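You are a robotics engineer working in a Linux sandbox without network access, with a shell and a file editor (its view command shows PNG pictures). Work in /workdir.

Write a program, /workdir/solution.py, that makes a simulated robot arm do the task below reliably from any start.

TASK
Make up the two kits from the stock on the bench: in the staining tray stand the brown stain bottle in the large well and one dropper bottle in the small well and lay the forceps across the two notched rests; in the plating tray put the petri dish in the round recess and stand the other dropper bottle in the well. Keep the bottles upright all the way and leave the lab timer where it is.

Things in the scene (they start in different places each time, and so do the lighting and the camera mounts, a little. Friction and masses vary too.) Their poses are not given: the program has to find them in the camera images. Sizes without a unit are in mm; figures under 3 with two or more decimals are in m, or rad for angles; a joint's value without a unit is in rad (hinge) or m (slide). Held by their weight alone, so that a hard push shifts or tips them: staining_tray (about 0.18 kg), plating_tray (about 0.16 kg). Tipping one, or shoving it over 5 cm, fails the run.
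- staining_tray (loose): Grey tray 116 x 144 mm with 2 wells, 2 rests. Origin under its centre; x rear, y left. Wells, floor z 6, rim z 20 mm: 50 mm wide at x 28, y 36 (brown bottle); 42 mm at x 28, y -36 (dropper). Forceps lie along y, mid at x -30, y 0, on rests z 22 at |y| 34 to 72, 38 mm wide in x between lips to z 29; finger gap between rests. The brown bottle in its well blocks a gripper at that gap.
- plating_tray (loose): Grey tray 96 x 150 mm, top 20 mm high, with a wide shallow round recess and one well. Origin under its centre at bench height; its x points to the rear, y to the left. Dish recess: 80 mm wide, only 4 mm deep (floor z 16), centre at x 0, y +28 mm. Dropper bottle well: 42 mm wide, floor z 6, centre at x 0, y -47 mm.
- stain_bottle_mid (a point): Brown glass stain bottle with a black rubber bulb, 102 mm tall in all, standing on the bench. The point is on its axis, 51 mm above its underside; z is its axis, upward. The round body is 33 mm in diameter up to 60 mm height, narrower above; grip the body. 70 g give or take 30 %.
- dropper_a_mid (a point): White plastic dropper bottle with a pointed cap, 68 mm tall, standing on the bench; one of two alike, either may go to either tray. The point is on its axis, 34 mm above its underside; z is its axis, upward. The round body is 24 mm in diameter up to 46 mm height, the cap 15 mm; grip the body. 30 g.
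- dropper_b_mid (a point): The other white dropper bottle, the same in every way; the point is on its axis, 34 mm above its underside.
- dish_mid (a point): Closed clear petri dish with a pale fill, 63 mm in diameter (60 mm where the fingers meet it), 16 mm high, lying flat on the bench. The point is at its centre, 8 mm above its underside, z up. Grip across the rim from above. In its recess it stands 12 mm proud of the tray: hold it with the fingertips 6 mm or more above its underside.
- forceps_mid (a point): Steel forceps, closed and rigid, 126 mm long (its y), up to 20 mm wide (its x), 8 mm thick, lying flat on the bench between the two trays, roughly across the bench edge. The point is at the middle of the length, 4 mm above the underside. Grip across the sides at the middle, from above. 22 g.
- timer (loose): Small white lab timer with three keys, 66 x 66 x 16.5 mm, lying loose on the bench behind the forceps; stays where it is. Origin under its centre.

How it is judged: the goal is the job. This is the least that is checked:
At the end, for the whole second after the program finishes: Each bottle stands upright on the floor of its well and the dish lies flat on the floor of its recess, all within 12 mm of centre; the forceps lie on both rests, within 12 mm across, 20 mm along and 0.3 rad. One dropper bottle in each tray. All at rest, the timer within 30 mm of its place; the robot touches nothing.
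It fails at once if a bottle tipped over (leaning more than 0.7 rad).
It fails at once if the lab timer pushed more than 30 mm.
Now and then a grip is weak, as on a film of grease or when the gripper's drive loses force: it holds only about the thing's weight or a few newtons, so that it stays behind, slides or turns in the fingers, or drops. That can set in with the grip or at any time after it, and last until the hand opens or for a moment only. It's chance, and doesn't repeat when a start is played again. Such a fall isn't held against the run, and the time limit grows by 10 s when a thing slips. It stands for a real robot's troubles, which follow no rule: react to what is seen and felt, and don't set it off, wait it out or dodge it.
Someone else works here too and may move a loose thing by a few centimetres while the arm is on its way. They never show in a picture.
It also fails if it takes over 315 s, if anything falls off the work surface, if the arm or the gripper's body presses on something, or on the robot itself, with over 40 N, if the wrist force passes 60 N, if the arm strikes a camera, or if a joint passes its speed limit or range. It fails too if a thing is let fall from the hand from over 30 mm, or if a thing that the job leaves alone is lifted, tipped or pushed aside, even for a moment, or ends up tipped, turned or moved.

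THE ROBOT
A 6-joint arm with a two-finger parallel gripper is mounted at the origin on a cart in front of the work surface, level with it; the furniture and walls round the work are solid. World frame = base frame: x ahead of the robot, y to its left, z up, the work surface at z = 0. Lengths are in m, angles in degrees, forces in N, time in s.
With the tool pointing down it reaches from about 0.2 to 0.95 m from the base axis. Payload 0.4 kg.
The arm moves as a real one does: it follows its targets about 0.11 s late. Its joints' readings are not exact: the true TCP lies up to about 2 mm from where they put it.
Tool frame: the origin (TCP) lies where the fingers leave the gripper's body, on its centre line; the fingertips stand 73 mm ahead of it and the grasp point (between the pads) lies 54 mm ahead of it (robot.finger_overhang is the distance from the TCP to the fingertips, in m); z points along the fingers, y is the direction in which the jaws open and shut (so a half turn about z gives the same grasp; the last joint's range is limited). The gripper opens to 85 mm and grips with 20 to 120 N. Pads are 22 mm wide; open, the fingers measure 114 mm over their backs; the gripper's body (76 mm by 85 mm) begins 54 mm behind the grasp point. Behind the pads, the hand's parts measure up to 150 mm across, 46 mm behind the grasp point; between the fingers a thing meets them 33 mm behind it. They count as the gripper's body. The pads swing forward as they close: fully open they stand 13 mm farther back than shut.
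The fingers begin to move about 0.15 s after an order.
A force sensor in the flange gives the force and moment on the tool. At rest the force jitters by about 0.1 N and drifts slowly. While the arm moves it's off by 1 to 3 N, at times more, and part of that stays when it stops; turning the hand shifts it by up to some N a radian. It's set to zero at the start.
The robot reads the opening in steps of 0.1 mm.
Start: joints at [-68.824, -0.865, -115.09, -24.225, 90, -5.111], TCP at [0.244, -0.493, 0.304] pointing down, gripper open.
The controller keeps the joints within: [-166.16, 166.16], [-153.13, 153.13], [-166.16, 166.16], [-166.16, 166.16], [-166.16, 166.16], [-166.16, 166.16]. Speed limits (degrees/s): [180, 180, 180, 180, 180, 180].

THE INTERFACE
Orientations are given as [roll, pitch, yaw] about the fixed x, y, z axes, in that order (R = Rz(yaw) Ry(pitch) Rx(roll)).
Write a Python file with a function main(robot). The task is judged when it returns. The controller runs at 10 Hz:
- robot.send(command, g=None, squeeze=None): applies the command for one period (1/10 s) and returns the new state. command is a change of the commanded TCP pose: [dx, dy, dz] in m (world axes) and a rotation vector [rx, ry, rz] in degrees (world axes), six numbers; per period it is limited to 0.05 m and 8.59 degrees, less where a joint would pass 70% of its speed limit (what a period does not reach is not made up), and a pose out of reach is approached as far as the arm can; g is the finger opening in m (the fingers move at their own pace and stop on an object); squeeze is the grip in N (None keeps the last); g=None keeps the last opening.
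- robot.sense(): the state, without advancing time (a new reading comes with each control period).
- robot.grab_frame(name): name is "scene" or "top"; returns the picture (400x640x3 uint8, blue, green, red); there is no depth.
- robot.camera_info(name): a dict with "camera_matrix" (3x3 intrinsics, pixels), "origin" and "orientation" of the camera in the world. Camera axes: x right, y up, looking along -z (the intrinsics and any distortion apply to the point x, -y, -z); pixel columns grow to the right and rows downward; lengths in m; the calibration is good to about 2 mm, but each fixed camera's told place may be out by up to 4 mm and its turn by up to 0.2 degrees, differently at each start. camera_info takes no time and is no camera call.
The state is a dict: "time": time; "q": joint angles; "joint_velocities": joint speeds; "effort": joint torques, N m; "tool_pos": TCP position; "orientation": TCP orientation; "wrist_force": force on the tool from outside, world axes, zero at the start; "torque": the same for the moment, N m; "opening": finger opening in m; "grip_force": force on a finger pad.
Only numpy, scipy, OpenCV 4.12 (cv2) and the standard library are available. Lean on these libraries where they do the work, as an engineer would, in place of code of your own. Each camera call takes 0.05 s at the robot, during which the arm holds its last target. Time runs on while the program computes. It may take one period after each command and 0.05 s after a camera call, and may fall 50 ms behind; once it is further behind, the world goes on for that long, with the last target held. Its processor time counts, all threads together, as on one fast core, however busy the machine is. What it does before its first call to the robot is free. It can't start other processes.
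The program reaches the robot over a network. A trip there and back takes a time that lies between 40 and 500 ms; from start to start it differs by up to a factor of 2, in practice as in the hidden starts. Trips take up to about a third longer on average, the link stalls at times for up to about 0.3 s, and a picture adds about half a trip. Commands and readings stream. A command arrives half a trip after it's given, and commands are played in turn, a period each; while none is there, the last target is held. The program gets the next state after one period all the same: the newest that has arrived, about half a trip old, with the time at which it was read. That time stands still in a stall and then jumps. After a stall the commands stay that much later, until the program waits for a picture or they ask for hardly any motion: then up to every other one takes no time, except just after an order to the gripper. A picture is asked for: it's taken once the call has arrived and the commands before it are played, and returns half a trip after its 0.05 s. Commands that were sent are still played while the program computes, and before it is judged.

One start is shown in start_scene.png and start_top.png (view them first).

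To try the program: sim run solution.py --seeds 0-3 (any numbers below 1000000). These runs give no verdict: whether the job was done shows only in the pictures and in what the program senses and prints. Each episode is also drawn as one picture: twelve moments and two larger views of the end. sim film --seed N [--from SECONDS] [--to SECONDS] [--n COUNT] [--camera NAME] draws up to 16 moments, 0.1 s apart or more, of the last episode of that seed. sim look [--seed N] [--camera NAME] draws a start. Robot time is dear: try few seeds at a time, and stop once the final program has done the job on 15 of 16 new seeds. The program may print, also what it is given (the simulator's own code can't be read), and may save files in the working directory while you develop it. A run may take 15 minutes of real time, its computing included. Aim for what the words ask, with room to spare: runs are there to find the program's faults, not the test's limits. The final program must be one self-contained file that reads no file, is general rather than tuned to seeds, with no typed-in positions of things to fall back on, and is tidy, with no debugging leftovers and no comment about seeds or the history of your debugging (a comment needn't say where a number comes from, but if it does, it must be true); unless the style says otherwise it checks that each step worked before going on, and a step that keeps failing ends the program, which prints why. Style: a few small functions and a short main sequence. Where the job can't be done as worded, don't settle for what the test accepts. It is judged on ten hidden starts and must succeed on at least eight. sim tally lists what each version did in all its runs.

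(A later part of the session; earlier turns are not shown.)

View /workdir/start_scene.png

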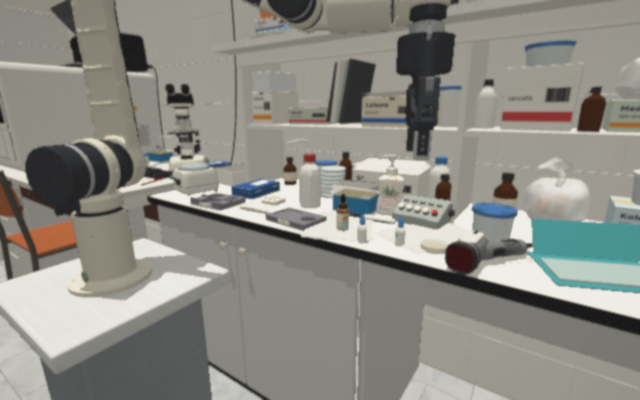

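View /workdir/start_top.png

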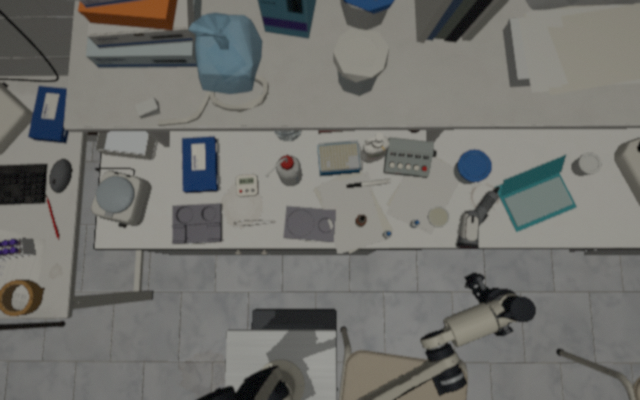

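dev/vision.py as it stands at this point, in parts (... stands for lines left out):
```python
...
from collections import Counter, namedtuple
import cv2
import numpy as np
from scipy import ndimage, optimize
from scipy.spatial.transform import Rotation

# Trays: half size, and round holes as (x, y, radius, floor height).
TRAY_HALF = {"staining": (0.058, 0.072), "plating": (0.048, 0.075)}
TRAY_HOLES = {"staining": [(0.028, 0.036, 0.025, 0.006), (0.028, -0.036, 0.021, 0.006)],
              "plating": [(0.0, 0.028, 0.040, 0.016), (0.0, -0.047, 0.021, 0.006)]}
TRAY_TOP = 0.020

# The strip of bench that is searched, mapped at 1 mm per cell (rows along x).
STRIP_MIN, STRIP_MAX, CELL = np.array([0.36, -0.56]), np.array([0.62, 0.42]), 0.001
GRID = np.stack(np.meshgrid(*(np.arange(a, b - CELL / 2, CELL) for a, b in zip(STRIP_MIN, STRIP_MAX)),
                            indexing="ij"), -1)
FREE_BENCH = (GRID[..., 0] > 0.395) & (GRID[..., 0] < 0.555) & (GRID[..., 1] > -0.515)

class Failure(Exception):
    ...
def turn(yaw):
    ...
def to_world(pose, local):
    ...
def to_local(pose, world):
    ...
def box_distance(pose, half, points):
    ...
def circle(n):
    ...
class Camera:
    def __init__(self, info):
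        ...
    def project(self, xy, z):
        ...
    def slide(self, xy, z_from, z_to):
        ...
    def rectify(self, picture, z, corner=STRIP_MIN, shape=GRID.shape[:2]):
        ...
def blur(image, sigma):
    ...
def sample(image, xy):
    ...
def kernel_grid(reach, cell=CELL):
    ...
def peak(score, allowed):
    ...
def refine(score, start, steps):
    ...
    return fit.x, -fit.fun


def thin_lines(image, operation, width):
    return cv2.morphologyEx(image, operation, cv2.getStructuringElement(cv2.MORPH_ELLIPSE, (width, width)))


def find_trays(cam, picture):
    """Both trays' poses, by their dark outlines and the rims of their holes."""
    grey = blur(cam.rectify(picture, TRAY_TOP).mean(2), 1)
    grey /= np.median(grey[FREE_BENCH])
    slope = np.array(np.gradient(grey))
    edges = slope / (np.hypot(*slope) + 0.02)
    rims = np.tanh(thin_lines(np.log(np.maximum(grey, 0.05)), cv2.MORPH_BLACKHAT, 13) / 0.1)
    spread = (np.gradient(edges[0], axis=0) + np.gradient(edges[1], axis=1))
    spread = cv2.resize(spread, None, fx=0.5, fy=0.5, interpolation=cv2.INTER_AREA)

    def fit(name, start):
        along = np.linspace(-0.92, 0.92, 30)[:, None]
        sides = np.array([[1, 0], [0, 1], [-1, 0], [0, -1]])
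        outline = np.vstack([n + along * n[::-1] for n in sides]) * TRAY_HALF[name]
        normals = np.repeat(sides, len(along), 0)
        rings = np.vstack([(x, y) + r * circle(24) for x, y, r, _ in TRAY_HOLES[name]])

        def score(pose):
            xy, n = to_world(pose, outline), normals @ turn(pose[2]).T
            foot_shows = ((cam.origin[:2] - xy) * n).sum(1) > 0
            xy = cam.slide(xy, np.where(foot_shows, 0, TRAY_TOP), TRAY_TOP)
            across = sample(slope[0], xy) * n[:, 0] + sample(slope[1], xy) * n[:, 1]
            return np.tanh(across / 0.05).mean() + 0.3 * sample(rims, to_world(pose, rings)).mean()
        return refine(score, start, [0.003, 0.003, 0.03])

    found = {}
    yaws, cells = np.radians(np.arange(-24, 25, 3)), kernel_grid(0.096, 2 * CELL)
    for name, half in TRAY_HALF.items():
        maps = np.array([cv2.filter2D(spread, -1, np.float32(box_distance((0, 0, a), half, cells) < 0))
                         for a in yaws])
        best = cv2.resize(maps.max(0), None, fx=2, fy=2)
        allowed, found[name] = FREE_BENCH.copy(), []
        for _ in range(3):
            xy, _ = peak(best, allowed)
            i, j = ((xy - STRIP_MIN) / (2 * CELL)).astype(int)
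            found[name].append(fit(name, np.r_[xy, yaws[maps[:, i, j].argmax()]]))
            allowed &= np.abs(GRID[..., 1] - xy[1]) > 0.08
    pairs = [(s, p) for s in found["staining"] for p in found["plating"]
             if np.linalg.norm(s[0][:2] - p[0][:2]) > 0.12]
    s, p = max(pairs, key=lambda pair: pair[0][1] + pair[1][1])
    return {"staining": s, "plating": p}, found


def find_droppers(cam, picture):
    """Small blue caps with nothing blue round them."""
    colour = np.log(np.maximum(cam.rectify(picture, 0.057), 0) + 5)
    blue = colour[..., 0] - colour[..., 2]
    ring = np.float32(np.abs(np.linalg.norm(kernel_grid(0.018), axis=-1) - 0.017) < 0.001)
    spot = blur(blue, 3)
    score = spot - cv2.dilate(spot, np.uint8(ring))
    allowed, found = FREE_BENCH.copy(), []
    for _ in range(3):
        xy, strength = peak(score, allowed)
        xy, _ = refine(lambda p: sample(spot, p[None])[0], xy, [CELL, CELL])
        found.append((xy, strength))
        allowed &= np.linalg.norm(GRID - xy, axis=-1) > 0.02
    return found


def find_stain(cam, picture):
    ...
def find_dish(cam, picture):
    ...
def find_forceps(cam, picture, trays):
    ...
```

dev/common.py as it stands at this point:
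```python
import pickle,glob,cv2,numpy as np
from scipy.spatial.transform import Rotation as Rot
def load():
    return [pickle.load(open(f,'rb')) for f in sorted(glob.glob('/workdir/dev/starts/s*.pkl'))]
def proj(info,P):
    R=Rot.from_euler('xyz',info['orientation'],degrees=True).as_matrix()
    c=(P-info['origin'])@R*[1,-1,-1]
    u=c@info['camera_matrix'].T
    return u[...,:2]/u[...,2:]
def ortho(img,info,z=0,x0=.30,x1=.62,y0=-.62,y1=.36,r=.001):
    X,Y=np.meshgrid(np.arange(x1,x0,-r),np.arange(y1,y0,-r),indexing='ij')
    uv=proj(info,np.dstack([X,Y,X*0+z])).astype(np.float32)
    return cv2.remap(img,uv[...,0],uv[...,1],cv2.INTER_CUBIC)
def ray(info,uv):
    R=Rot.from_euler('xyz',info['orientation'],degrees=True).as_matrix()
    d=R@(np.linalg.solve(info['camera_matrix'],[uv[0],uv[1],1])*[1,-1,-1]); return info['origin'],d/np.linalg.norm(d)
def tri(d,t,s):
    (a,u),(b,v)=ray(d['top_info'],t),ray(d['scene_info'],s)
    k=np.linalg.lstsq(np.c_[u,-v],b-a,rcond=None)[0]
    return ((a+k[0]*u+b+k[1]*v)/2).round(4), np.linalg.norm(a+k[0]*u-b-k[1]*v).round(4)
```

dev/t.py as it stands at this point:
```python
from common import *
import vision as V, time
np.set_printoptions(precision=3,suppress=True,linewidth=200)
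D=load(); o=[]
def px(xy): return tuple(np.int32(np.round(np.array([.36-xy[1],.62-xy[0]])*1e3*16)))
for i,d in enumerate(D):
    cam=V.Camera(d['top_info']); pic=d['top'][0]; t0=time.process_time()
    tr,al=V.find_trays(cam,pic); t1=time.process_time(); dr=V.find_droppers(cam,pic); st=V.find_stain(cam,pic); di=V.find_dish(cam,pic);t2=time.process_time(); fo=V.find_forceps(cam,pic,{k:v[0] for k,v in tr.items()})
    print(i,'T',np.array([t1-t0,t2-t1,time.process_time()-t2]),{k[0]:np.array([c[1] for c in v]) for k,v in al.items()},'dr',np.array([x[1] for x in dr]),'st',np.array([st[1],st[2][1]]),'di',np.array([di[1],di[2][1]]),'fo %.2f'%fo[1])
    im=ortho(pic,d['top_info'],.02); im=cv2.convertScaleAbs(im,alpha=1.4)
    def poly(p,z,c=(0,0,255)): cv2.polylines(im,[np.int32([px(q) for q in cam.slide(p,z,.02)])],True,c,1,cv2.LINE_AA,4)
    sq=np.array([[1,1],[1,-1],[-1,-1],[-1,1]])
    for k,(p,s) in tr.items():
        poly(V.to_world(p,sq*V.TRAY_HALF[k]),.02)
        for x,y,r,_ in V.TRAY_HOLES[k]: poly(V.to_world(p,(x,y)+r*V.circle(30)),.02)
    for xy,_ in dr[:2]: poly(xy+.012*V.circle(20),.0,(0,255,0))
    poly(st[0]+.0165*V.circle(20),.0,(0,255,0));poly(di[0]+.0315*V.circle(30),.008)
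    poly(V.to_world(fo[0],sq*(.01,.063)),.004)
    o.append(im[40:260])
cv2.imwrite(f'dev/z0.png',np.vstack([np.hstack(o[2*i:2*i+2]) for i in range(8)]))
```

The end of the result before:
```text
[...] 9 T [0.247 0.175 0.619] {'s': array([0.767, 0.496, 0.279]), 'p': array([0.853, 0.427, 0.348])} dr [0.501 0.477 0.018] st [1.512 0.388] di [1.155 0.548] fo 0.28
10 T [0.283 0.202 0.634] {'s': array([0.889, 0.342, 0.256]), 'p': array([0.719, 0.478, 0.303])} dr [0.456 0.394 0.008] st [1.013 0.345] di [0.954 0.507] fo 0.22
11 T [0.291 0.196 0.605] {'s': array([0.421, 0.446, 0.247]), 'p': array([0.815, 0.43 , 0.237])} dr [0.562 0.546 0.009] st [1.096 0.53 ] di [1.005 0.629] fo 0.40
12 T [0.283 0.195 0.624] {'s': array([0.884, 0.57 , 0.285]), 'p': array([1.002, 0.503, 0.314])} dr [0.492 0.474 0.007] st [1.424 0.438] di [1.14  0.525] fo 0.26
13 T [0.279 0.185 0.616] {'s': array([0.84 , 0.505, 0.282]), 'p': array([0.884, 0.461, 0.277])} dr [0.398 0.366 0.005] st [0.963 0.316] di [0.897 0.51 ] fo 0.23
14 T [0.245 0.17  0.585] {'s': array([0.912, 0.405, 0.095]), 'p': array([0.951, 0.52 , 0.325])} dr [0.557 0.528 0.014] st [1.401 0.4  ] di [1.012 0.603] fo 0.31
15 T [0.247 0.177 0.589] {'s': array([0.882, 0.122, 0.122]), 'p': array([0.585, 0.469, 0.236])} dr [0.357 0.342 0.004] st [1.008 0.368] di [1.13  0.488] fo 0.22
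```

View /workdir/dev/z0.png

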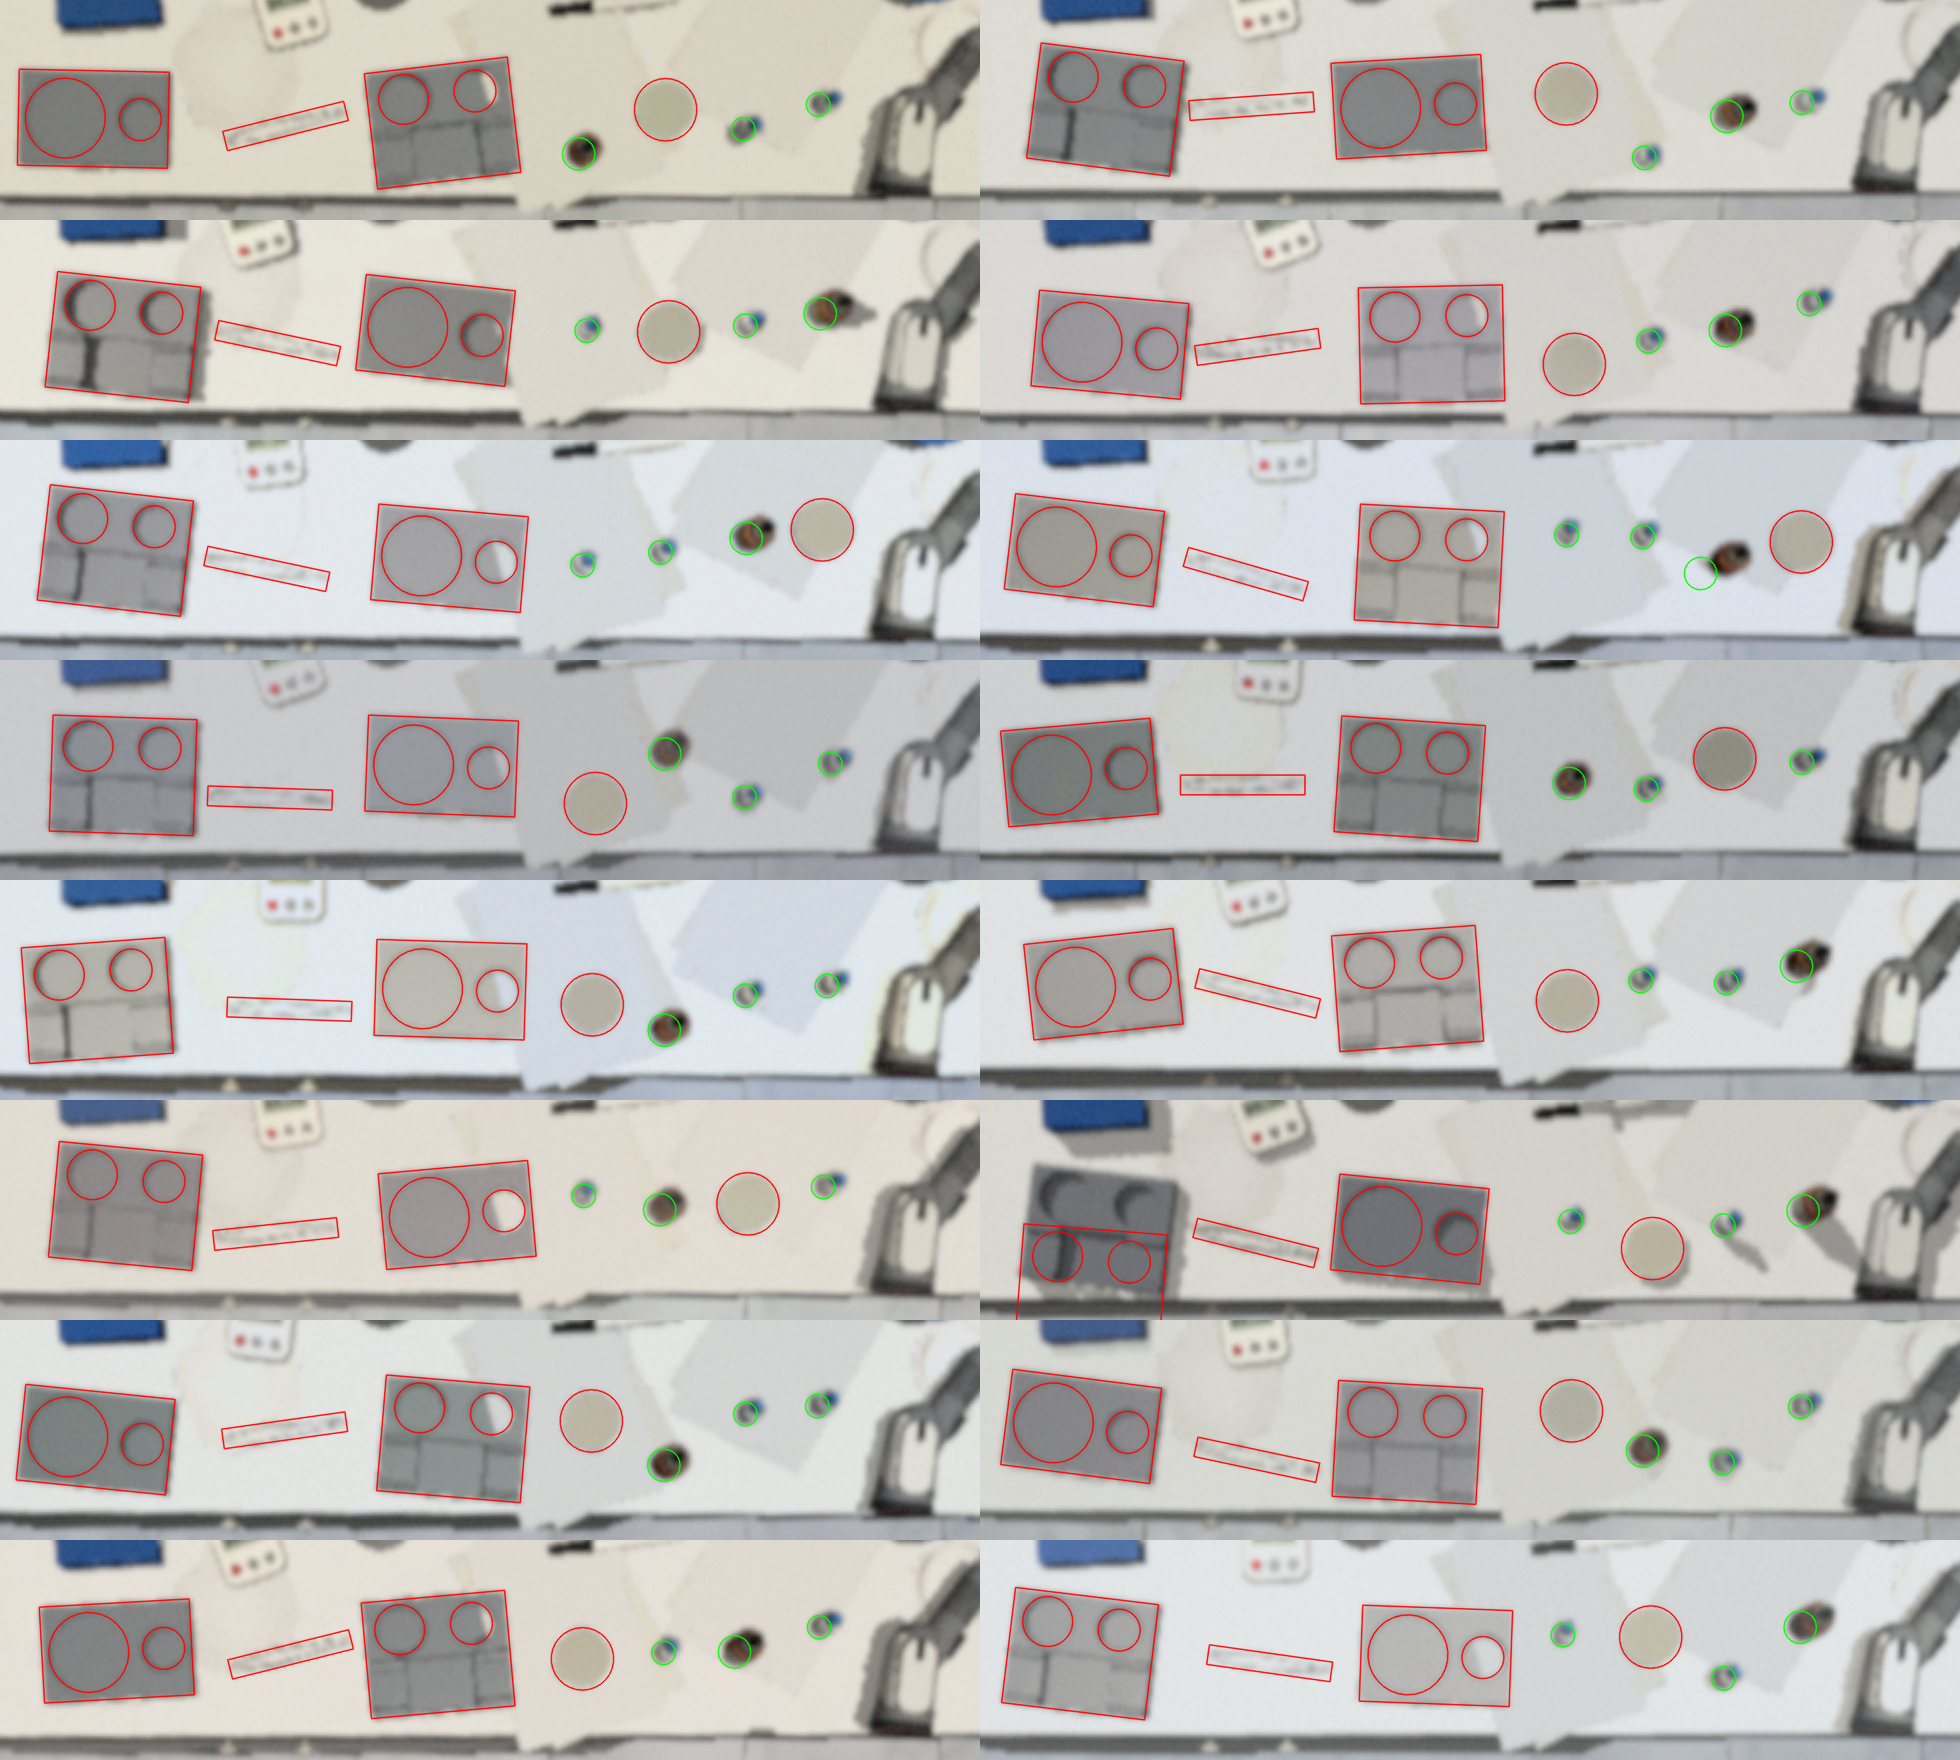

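```bash
cd /workdir; python3 - <<'E'
src=open('dev/vision.py').read()
head=src[:src.index('def find_trays')]
head=head.replace('''TRAY_TOP = 0.020
''','''TRAY_TOP, LIP_TOP = 0.020, 0.029

# How each kind of thing is handled: half its footprint, its height, its width between
# the pads, the height of the grasp point over its underside, and the hand's opening, yaw
# and lean. The stain bottle is too tall for an upright hand, so the hand leans back.
Kind = namedtuple("Kind", "half height width grasp opening yaw lean")
KINDS = {"forceps": Kind((0.010, 0.063), 0.008, 0.016, 0.020, 0.045, -np.pi / 2, 0.0),
         "dish": Kind((0.0315, 0.0315), 0.016, 0.060, 0.020, 0.085, -np.pi / 2, 0.0),
         "dropper": Kind((0.012, 0.012), 0.068, 0.024, 0.038, 0.055, -np.pi / 2, 0.0),
         "stain": Kind((0.0165, 0.0165), 0.102, 0.033, 0.047, 0.062, 0.0, 0.65)}

# Where things belong: place in the tray, floor height, and how far off (x, y) they may be seen.
Slot = namedtuple("Slot", "kind tray xy floor slack")
SLOTS = [Slot("forceps", "staining", (-0.030, 0.0), 0.022, (0.009, 0.015)),
         Slot("stain", "staining", (0.028, 0.036), 0.006, (0.009, 0.009)),
         Slot("dropper", "staining", (0.028, -0.036), 0.006, (0.009, 0.009)),
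         Slot("dish", "plating", (0.0, 0.028), 0.016, (0.008, 0.008)),
         Slot("dropper", "plating", (0.0, -0.047), 0.006, (0.009, 0.009))]

Thing = namedtuple("Thing", "kind pose z")         # z is the height of its underside
View = namedtuple("View", "trays things scene")    # what one look gave

GRASP_POINT = np.array([0, 0, 0.054])              # in the tool frame
LOOKOUT = np.array([0.31, -0.09, 0.145])           # grasp point with the arm clear of the bench
TRAVEL_Z = LOOKOUT[2]                              # the empty hand passes over every bottle
LANE_MAX_X = 0.475                                 # keeps the hand off the clutter at the back
SQUEEZE = 30
TRIES = 4
''')
open('dev/head.py','w').write(head)
E
cat > dev/body.py <<'E'
def find_trays(cam, picture):
    """Both trays' poses, by their dark outlines and the rims of their holes."""
    grey = blur(cam.rectify(picture, TRAY_TOP).mean(2), 1)
    grey /= np.median(grey[FREE_BENCH])
    slope = np.array(np.gradient(grey))
    rims = np.tanh(thin_lines(np.log(np.maximum(grey, 0.05)), cv2.MORPH_BLACKHAT, 13) / 0.1)
    edges = slope / (np.hypot(*slope) + 0.02)
    # Summed over a rectangle, the divergence gives the edge strength round its border.
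    divergence = halve(np.gradient(edges[0], axis=0) + np.gradient(edges[1], axis=1))

    def fit(name, start):
        along = np.linspace(-0.92, 0.92, 30)[:, None]
        sides = np.array([[1, 0], [0, 1], [-1, 0], [0, -1]])
        outline = np.vstack([n + along * n[::-1] for n in sides]) * TRAY_HALF[name]
        normals = np.repeat(sides, len(along), 0)
        rings = np.vstack([(x, y) + r * circle(24) for x, y, r, _ in TRAY_HOLES[name]])

        def score(pose):
            xy, n = to_world(pose, outline), normals @ turn(pose[2]).T
            foot_shows = ((cam.origin[:2] - xy) * n).sum(1) > 0
            xy = cam.slide(xy, np.where(foot_shows, 0, TRAY_TOP), TRAY_TOP)
            return edge_strength(slope, xy, n) + 0.3 * sample(rims, to_world(pose, rings)).mean()
        return refine(score, start, [0.003, 0.003, 0.03])

    fits = {}
    cells, on_bench = kernel_grid(0.096, 2 * CELL), FREE_BENCH & (GRID[..., 0] > 0.42)
    for name, half in TRAY_HALF.items():
        starts = oriented_peaks(divergence, lambda yaw: box_distance((0, 0, yaw), half, cells) < 0,
                                np.radians(np.arange(-30, 31, 3)), on_bench, count=8)
        fits[name] = [fit(name, pose) for pose, _ in starts]
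    pairs = [(s, p) for s in fits["staining"] for p in fits["plating"]
             if np.linalg.norm(s[0][:2] - p[0][:2]) > 0.12]
    best = max(pairs, key=lambda pair: pair[0][1] + pair[1][1], default=[(None, 0)] * 2)
    return {name: require(f"{name} tray", *found, 0.35) for name, found in zip(TRAY_HALF, best)}


def find_droppers(cam, picture, trays):
    """Small blue caps with nothing blue round them."""
    cap_z = 0.057
    colour = log_colour(cam.rectify(picture, cap_z))
    blue = blur(colour[..., 0] - colour[..., 2], 3)
    score, allowed, found = blue - ring_maximum(blue, 0.017), FREE_BENCH.copy(), []
    for _ in range(2):
        xy = require("dropper bottle", *peak(score, allowed), 0.12)
        allowed &= np.linalg.norm(GRID - xy, axis=-1) > 0.02
        xy, _ = refine(lambda p: sample(blue, p[None])[0], xy, [CELL, CELL])
        found.append(locate("dropper", cam, np.r_[xy, 0], cap_z, trays))
    return found


def find_stain(cam, picture, trays):
    """A black bulb with brown glass beside it, then the bottle's outline."""
    bulb_z = 0.087
    image = cam.rectify(picture, bulb_z)
    colour = log_colour(image)
    dark, red = -blur(colour.max(2), 4), colour[..., 2] - colour[..., 1]
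    score = dark - ring_maximum(dark, 0.031) + 5 * (blur(red, 8) - blur(red, 25))
    xy = require("stain bottle", *peak(score, FREE_BENCH), 0.4)
    xy, _ = peak(dark, np.linalg.norm(GRID - xy, axis=-1) < 0.02)
    grey = blur(image.mean(2), 1)
    slope, normals = np.array(np.gradient(grey / np.median(grey[FREE_BENCH]))), circle(48)
    heights, radii = np.array([[0.002, 0.060, 0.080, 0.096], [0.0165, 0.0165, 0.0105, 0.006]])

    def outline_score(centre):
        discs = cam.slide(centre, heights, bulb_z)
        outermost = (normals @ discs.T + radii).argmax(1)
        return edge_strength(slope, discs[outermost] + radii[outermost, None] * normals, normals)
    xy, _ = refine(lambda p: outline_score(p) + 0.5 * sample(dark, p[None])[0], xy, [0.002, 0.002])
    return locate("stain", cam, np.r_[xy, 0], bulb_z, trays)


def find_dish(cam, picture, trays):
    """A yellowish disc of the dish's size whose colour steps the same way all round."""
    fill_z = 0.006
    colour = blur(log_colour(cam.rectify(picture, fill_z)), 1.5)
    layers = [colour.mean(2), 3 * (colour[..., 1:].mean(2) - colour[..., 0])]
    slopes = np.array([np.gradient(layer) for layer in layers])
    slopes /= np.sqrt((slopes ** 2).sum((0, 1))) + 0.008
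    cells = kernel_grid(0.034)
    radius = np.linalg.norm(cells, axis=-1)
    weight = np.exp(-((radius - 0.0295) / 0.0015) ** 2)
    inward = -cells * (weight / weight.sum() / np.maximum(radius, CELL))[..., None]
    shade, yellow = (correlate(s[0], inward[..., 0]) + correlate(s[1], inward[..., 1]) for s in slopes)
    xy = require("dish", *peak(np.hypot(shade, np.maximum(yellow, 0)) + 0.5 * yellow, FREE_BENCH), 0.6)
    return locate("dish", cam, np.r_[xy, 0], fill_z, trays)


def find_forceps(cam, picture, trays, others):
    """A long streak: thin dark lines on the bench, or bright steel on a tray."""
    steel_z = 0.004
    grey = blur(log_colour(cam.rectify(picture, steel_z)).mean(2), 1)
    to_tray = np.minimum(*(box_distance(pose, TRAY_HALF[name], GRID) for name, pose in trays.items()))
    dark = np.tanh(np.maximum(thin_lines(grey, cv2.MORPH_BLACKHAT, 13) - 0.015, 0) / 0.06)
    bright = np.tanh(np.maximum(thin_lines(grey, cv2.MORPH_TOPHAT, 25) - 0.04, 0) / 0.15)
    streaks = (dark * (to_tray > 0.010) + bright * (to_tray < 0)) * FREE_BENCH
    for thing in others:
        streaks *= np.linalg.norm(GRID - thing.pose[:2], axis=-1) > KINDS[thing.kind].half[0] + 0.012
    cells = kernel_grid(0.08, 2 * CELL)

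    def bar(yaw):
        weight = np.exp(-(np.maximum(box_distance((0, 0, yaw), (0.003, 0.057), cells), 0) / 0.007) ** 2)
        return weight / weight.sum()
    low, high = sorted(pose[1] for pose in trays.values())
    near_trays = FREE_BENCH & (GRID[..., 1] > low - 0.05) & (GRID[..., 1] < high + 0.05)
    (found,) = oriented_peaks(halve(streaks), bar, np.radians(np.arange(-60, 61, 2)), near_trays, count=1)
    return locate("forceps", cam, require("forceps", *found, 0.1), steel_z, trays)


def locate(kind, cam, pose, feature_z, trays):
    """Work out what a thing stands on, and correct its place for that height."""
    floors = [(slot.floor, slot_pose(slot, trays), (0.013, 0.04 if kind == "forceps" else 0.013))
              for slot in SLOTS if slot.kind == kind]
    floors += [(TRAY_TOP, tray, TRAY_HALF[name]) for name, tray in trays.items()]
    for z, centre, half in floors:
        xy = cam.slide(pose[:2], feature_z, feature_z + z)
        if box_distance(centre, half, xy) < 0:
            return Thing(kind, np.r_[xy, pose[2]], z)
    return Thing(kind, pose, 0.0)


def slot_pose(slot, trays):
    return np.r_[to_world(trays[slot.tray], slot.xy), trays[slot.tray][2]]


class Eyes:
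    def __init__(self, robot):
        self.robot = robot
        self.top, self.scene = Camera(robot.camera_info("top")), Camera(robot.camera_info("scene"))

    def calibrate(self, grasp_point):
        """Shift the top camera so that it sees the open hand where the arm says it is.

        The hand hangs under the camera with its jaws along y; its two knuckles
        stick out beside the wrist, each the other turned half round the tool axis.
        """
        reach, picture = 110, self.robot.grab_frame("top")
        grey = self.top.rectify(picture, grasp_point[2] + 0.05, grasp_point[:2] - reach * CELL,
                                (2 * reach + 1,) * 2).mean(2)
        hand = np.clip(grey / np.median(grey), 0.35, 0.7)
        knuckle = hand[reach - 25:reach + 26, reach + 57:reach + 92]
        opposite = hand[::-1, ::-1][reach - 51:reach + 52, reach + 31:reach + 118]
        match = cv2.matchTemplate(opposite, knuckle, cv2.TM_CCOEFF_NORMED)
        shift = np.array(np.unravel_index(match.argmax(), match.shape)) - 26
        error = require("hand", -shift * CELL / 2, match.max(), 0.7)
        self.top.origin[:2] -= error
        print(f"top camera corrected by {np.round(-error * 1000, 1)} mm")

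    def find_all(self, picture):
        trays = find_trays(self.top, picture)
        things = [*find_droppers(self.top, picture, trays), find_stain(self.top, picture, trays),
                  find_dish(self.top, picture, trays)]
        return trays, things + [find_forceps(self.top, picture, trays, things)]

    def look(self):
        scene = self.robot.grab_frame("scene")
        return View(*self.find_all(self.robot.grab_frame("top")), scene)

    def outline(self, pose, half, z_low, z_high):
        """Mask of a box in the scene picture, with a border for calibration error."""
        corners = to_world(pose, np.array([[1, 1], [1, -1], [-1, -1], [-1, 1]]) * half)
        pixels = np.vstack([self.scene.project(corners, z) for z in (z_low, z_high)])
        mask = cv2.fillConvexPoly(np.zeros((400, 640), np.uint8), cv2.convexHull(np.int32(pixels.round())), 1)
        return cv2.dilate(mask, np.ones((7, 7))) > 0

    def vacated(self, view, mask):
        """Has something left the masked part of the scene picture since the view?

        That uncovers bright bench, whereas the arm's shadow can only darken it.
        """
        before, now = (blur(log_colour(p), 0.7) for p in (view.scene, self.robot.grab_frame("scene")))
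        brighter = (now - before - np.median((now - before)[::4, ::4], axis=(0, 1))).max(2)
        count = (brighter[mask] > 0.1).sum()
        print("   vacated", count, mask.sum())
        return count > 0.04 * mask.sum()


# ---------------------------------------------------------------- moving

def hand_rotation(yaw, lean=0.0):
    """Fingers down, jaws across yaw; a lean swings the fingertips towards yaw."""
    return Rotation.from_euler("xyz", [np.pi, -lean, yaw])


class Arm:
    """Streams smooth moves of the grasp point, keeping track of where it was sent."""

    def __init__(self, robot):
        self.robot, self.state = robot, robot.sense()
        self.point, self.rotation = self.measured()

    def measured(self):
        rotation = Rotation.from_euler("xyz", self.state["orientation"], degrees=True)
        return self.state["tool_pos"] + rotation.apply(GRASP_POINT), rotation

    def step(self, point, rotation):
        shift = point - rotation.apply(GRASP_POINT) - self.point + self.rotation.apply(GRASP_POINT)
        self.state = self.robot.send(np.r_[shift, (rotation * self.rotation.inv()).as_rotvec(degrees=True)])
        self.point, self.rotation = point, rotation

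    def settle(self):
        """Wait until the readings show the last command carried out."""
        start = self.state["time"]
        for _ in range(40):
            self.step(self.point, self.rotation)
            if self.state["time"] > start + 0.9 and np.abs(self.state["joint_velocities"]).max() < 0.6:
                return

    def move(self, *points, rotation=None, speed=0.2, stop=lambda: False):
        """Follow a polyline at a mean speed. Returns False if stop() cut it short."""
        path, start = np.vstack([self.point, *points]), self.rotation
        swing = np.zeros(3) if rotation is None else (rotation * start.inv()).as_rotvec()
        along = np.r_[0, np.cumsum(np.linalg.norm(np.diff(path, axis=0), axis=1) + 1e-9)]
        periods = 3 + int(10 * max(along[-1] / speed, np.linalg.norm(swing) / 0.8))
        for s in (1 - np.cos(np.linspace(0, np.pi, periods + 1)[1:])) / 2:
            point = np.array([np.interp(s * along[-1], along, axis) for axis in path.T])
            self.step(point, Rotation.from_rotvec(s * swing) * start)
            if stop():
                return False
        return True

    def rise(self, z, **options):
        return self.move(np.r_[self.point[:2], z], **options)

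    def trim(self):
        """Come to rest and take out any difference between aim and readings."""
        aim, rotation = self.point, self.rotation
        for _ in range(TRIES):
            self.settle()
            point, turned = self.measured()
            if np.linalg.norm(point - aim) < 0.001:
                return
            self.point, self.rotation = point, turned
            self.move(aim, rotation=rotation)
        raise Failure(f"the arm does not reach {aim.round(3)}")

    def lower(self, z, creep):
        """Descend to z, the last stretch slowly. Returns by how much a contact stopped it short."""
        resting_force, touched = self.state["wrist_force"][2], []

        def pressing():
            if self.state["wrist_force"][2] - resting_force > 6:
                touched.append(self.measured()[0])
            return bool(touched)
        if self.rise(min(z + creep, self.point[2]), speed=0.05, stop=pressing):
            self.rise(z, speed=0.008, stop=pressing)
        if not pressing():
            self.settle()
        if not pressing():
            return 0.0
        self.move(touched[0] + [0, 0, 0.001])
        self.settle()
        print(f"   contact {1000 * (touched[0][2] - z):.1f} mm early")
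        return max(touched[0][2] - z, 0.0)

    def fingers(self, opening, wait=True):
        """Move the fingers gently to an opening. Returns the opening they reach."""
        start = self.state["opening"]
        for g in np.linspace(start, opening, 2 + int(abs(opening - start) / 0.004))[1:] if wait else [opening]:
            self.state = self.robot.send(np.zeros(6), g=g, squeeze=SQUEEZE)
        if wait:
            self.settle()
        return self.state["opening"]


# ---------------------------------------------------------------- planning

def filled_by(slot, thing, trays):
    pose = slot_pose(slot, trays)
    straight = thing.kind != "forceps" or abs(thing.pose[2] - pose[2]) < 0.2
    return (thing.kind == slot.kind and straight
            and np.linalg.norm(to_local(pose, thing.pose[:2]) / slot.slack) < 1)


def next_job(view):
    """The thing to move next and its slot, or None when the kits are complete.

    The forceps go first, before the stain bottle bars their rests. Then the row is cleared
    from the trays' end, into the farther slot first, so that loads seldom pass over bottles.
    """
    empty = [s for s in SLOTS if not any(filled_by(s, t, view.trays) for t in view.things)]
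    loose = [t for t in view.things if not any(filled_by(s, t, view.trays) for s in SLOTS)]
    if not loose:
        return None
    thing = max(loose, key=lambda t: (t.kind == "forceps", t.pose[1]))
    slots = [(slot_pose(s, view.trays), s) for s in empty if s.kind == thing.kind]
    return thing, max(slots, key=lambda s: (np.linalg.norm(s[0][:2] - thing.pose[:2]) < 0.03, s[0][1]))[1]


def grip_rotation(kind, pose, others):
    """The hand's rotation at a thing: square to the forceps, else clear of the neighbours."""
    spec = KINDS[kind]
    if kind == "forceps":
        return hand_rotation(spec.yaw + pose[2])

    def merit(yaw):
        knuckles = np.r_[to_world(np.r_[pose[:2], yaw], (-0.046 * np.sin(spec.lean), 0)), yaw]
        gaps = [box_distance(knuckles, (0.02, 0.075), t.pose[:2]) - KINDS[t.kind].half[0]
                for t in others if t.kind != "forceps" and (t.kind != "dish" or spec.lean == 0)]
        return min(gaps + [0.015]) - 0.005 * abs(yaw - spec.yaw)
    return hand_rotation(max(spec.yaw + np.radians(np.arange(-40, 41, 10)), key=merit), spec.lean)


def carry_route(kind, start, goal, others):
    """Waypoints for the grasp point, over the bench and no higher than needed."""
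    route = np.linspace(start, goal, 30)
    from_ends = np.minimum(*(np.linalg.norm(route - end, axis=1) for end in (start, goal)))
    route[:, 0] -= np.maximum(route[:, 0] - LANE_MAX_X, 0) * np.minimum(from_ends / 0.08, 1)
    spec, underside = KINDS[kind], LIP_TOP + 0.012
    for other in others:
        gap = np.linalg.norm(route - other.pose[:2], axis=1).min() - KINDS[other.kind].half[0]
        top = other.z + KINDS[other.kind].height + 0.010
        if gap < spec.half[1] + 0.012:
            underside = max(underside, top)
        elif gap < 0.085:
            underside = max(underside, top - spec.grasp)
    return np.c_[route, np.full(len(route), underside + spec.grasp)]


# ---------------------------------------------------------------- the steps

def withdraw(arm):
    arm.rise(max(TRAVEL_Z, arm.point[2]), speed=0.12)
    arm.move(LOOKOUT, rotation=hand_rotation(-np.pi / 2))


def pick(arm, eyes, view, thing, others):
    """Grip a thing. Returns what went wrong, or None."""
    spec, rotation = KINDS[thing.kind], grip_rotation(thing.kind, thing.pose, others)
    arm.fingers(spec.opening, wait=False)
    arm.move(np.r_[thing.pose[:2], TRAVEL_Z + thing.z], rotation=rotation)
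    arm.rise(thing.z + max(spec.height + 0.045, 0.09), speed=0.1)
    arm.trim()
    if eyes.vacated(view, eyes.outline(thing.pose, spec.half, thing.z, thing.z + spec.height)):
        return "it has been moved"
    if arm.lower(thing.z + spec.grasp, creep=0.012) > 0.004:
        return "the fingers met something on the way down"
    arm.fingers(spec.width - 0.008)
    width = arm.fingers(0, wait=False)
    print("   width", width, arm.state["grip_force"])
    if abs(width - spec.width) > 0.006:
        arm.fingers(spec.opening)
        return f"the fingers closed to {1000 * width:.0f} mm"


def set_down(arm, kind):
    arm.fingers(min(KINDS[kind].width + 0.018, KINDS[kind].opening))


def place(arm, eyes, view, thing, slot, others):
    """Carry the gripped thing to its slot and let go. Returns what went wrong, or None."""
    spec, goal, width = KINDS[thing.kind], slot_pose(slot, view.trays), arm.state["opening"]
    route = carry_route(thing.kind, thing.pose[:2], goal[:2], others)

    def slipped():
        return abs(arm.state["opening"] - width) > 0.003
    rotation = grip_rotation(thing.kind, goal, others)
    if not (arm.move(route[0], speed=0.06, stop=slipped)
            and arm.move(*route, rotation=rotation, speed=0.1, stop=slipped)):
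        arm.settle()
        print("   SLIP", arm.state["time"], arm.state["opening"], arm.point)
        arm.fingers(spec.opening)
        return "it slipped"
    arm.trim()
    tray = eyes.outline(view.trays[slot.tray], TRAY_HALF[slot.tray], 0, TRAY_TOP)
    load = eyes.outline(goal, np.maximum(spec.half, 0.025), arm.point[2] - spec.grasp, TRAVEL_Z)
    if eyes.vacated(view, tray & ~load):
        print("   TRAY MOVED")
    early = arm.lower(slot.floor + spec.grasp + 0.0005, creep=0.02)
    set_down(arm, thing.kind)


def main(robot):
    arm, eyes, troubles = Arm(robot), Eyes(robot), Counter()
    try:
        arm.move(LOOKOUT, rotation=hand_rotation(0))
        arm.trim()
        eyes.calibrate(arm.measured()[0])
        while job := next_job(view := eyes.look()):
            thing, slot = job
            others = [t for t in view.things if t is not thing]
            troubles[slot] += 1
            if troubles[slot] > TRIES:
                raise Failure(f"the {thing.kind} is not in the {slot.tray} tray after {TRIES} tries")
            print(f"{arm.state['time']:5.1f} s: {thing.kind} at {thing.pose.round(3)} to the {slot.tray} tray")
            trouble = pick(arm, eyes, view, thing, others) or place(arm, eyes, view, thing, slot, others)
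            if trouble:
                print(f"   trying again: {trouble}")
            withdraw(arm)
        print("both kits are complete")
        for s in SLOTS:
            for t in view.things:
                if filled_by(s, t, view.trays):
                    print("  ", s.kind, s.tray, (1000 * to_local(slot_pose(s, view.trays), t.pose[:2])).round(1))
    except Failure as why:
        print(f"stopped: {why}")
E
cat > dev/mid.py <<'E'
def halve(image):
    return cv2.resize(np.float32(image), None, fx=0.5, fy=0.5, interpolation=cv2.INTER_AREA)


def log_colour(image):
    return np.log(np.maximum(np.float32(image), 0) + 15)


def correlate(image, kernel):
    return cv2.filter2D(np.float32(image), -1, np.float32(kernel), borderType=cv2.BORDER_CONSTANT)


def ring_maximum(image, radius):
    distance = np.linalg.norm(kernel_grid(radius + CELL), axis=-1)
    return cv2.dilate(image, np.uint8(np.abs(distance - radius) < CELL))


def edge_strength(slope, xy, normals):
    """How clearly the picture brightens outwards along an outline, -1 to 1."""
    return np.tanh((sample(slope[0], xy) * normals[:, 0] + sample(slope[1], xy) * normals[:, 1]) / 0.05).mean()


def oriented_peaks(half_map, kernel, yaws, allowed, count):
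    """The best (pose, score) matches of kernel(yaw) in a half-size map."""
    maps = np.array([correlate(half_map, kernel(yaw)) for yaw in yaws])
    best, found = cv2.resize(maps.max(0), None, fx=2, fy=2), []
    for _ in range(count):
        xy, score = peak(best, allowed)
        i, j = ((xy - STRIP_MIN) / (2 * CELL) + 0.25).astype(int)
        found.append((np.r_[xy, yaws[maps[:, i, j].argmax()]], score))
        allowed = allowed & (box_distance(np.r_[xy, 0], (0.012, 0.03), GRID) > 0)
    return found


def require(name, result, score, least):
    SCORES.append((name, round(float(score), 2)))
    if score < least:
        raise Failure(f"cannot see the {name} (match {score:.2f})")
    return result


SCORES = []
E
cat dev/head.py dev/mid.py <(echo; echo) dev/body.py > solution.py
cat > dev/draw.py <<'E'
from common import *
import sys; sys.path.insert(0,'/workdir')
import solution as V
np.set_printoptions(precision=3,suppress=True,linewidth=200)
def px(xy): return tuple(np.int32(np.round(np.array([.36-xy[1],.62-xy[0]])*1e3*16)))
class Fake:
    def __init__(s,t,c): s.i={'top':t,'scene':c}
    def camera_info(s,n): return s.i[n]
def draw(ti,si,pic):
    e=V.Eyes(Fake(ti,si)); cam=e.top
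    im=cv2.convertScaleAbs(ortho(pic,ti,.02),alpha=1.4)
    try: tr,th=e.find_all(pic)
    except V.Failure as x: print(x); return im[40:260],None,None
    def poly(p,z,c=(0,0,255)): cv2.polylines(im,[np.int32([px(q) for q in cam.slide(p,z,.02)])],True,c,1,cv2.LINE_AA,4)
    sq=np.array([[1,1],[1,-1],[-1,-1],[-1,1]])
    for k,p in tr.items():
        poly(V.to_world(p,sq*V.TRAY_HALF[k]),.02)
        for x,y,r,_ in V.TRAY_HOLES[k]: poly(V.to_world(p,(x,y)+r*V.circle(30)),.02)
    for t in th:
        h=V.KINDS[t.kind].half
        poly(V.to_world(t.pose,(sq if t.kind=='forceps' else V.circle(30))*h),t.z+.004,(0,200,0))
    return im[40:260],tr,th
def sheet(o,f):
    if len(o)%2: o=o+[o[0]*0]
    cv2.imwrite(f,np.vstack([np.hstack(o[2*i:2*i+2]) for i in range(len(o)//2)]))
E
cat > dev/t.py <<'E'
from draw import *
import time
o=[]
for i,d in enumerate(load()):
    t=time.process_time(); im,tr,th=draw(d['top_info'],d['scene_info'],d['top'][0]); o.append(im)
    print(i,round(time.process_time()-t,2),[s for n,s in V.SCORES]); V.SCORES.clear()
sheet(o,'dev/z0.png')
E
python3 dev/t.py
```

View /workdir/dev/z0.png

```text
0 1.14 [0.91, 0.97, 0.43, 0.4, 1.47, 0.9, 0.28]
1 1.07 [0.97, 0.9, 0.5, 0.47, 1.24, 1.04, 0.18]
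2 1.08 [0.86, 0.9, 0.51, 0.5, 0.91, 0.9, 0.24]
3 1.09 [0.75, 0.84, 0.49, 0.48, 1.38, 0.96, 0.25]
4 1.1 [0.97, 0.78, 0.45, 0.43, 1.24, 1.19, 0.21]
5 1.03 [0.78, 0.9, 0.39, 0.37, 1.61, 1.2, 0.19]
6 1.11 [0.88, 0.65, 0.32, 0.32, 0.9, 1.16, 0.2]
7 1.08 [0.98, 1.01, 0.48, 0.46, 1.36, 1.07, 0.25]
8 1.09 [0.87, 0.66, 0.36, 0.32, 1.5, 1.2, 0.23]
9 1.12 [0.77, 0.85, 0.44, 0.42, 1.51, 1.16, 0.25]
10 1.12 [0.89, 0.72, 0.41, 0.36, 1.01, 0.96, 0.2]
11 1.03 [0.83, 0.82, 0.5, 0.48, 1.1, 1.01, 0.37]
12 1.1 [0.88, 1.0, 0.43, 0.42, 1.42, 1.14, 0.24]
13 1.09 [0.84, 0.88, 0.36, 0.33, 0.96, 0.9, 0.21]
14 1.1 [0.91, 0.95, 0.5, 0.47, 1.4, 1.01, 0.28]
15 1.09 [0.88, 0.59, 0.32, 0.31, 1.01, 1.13, 0.2]
```

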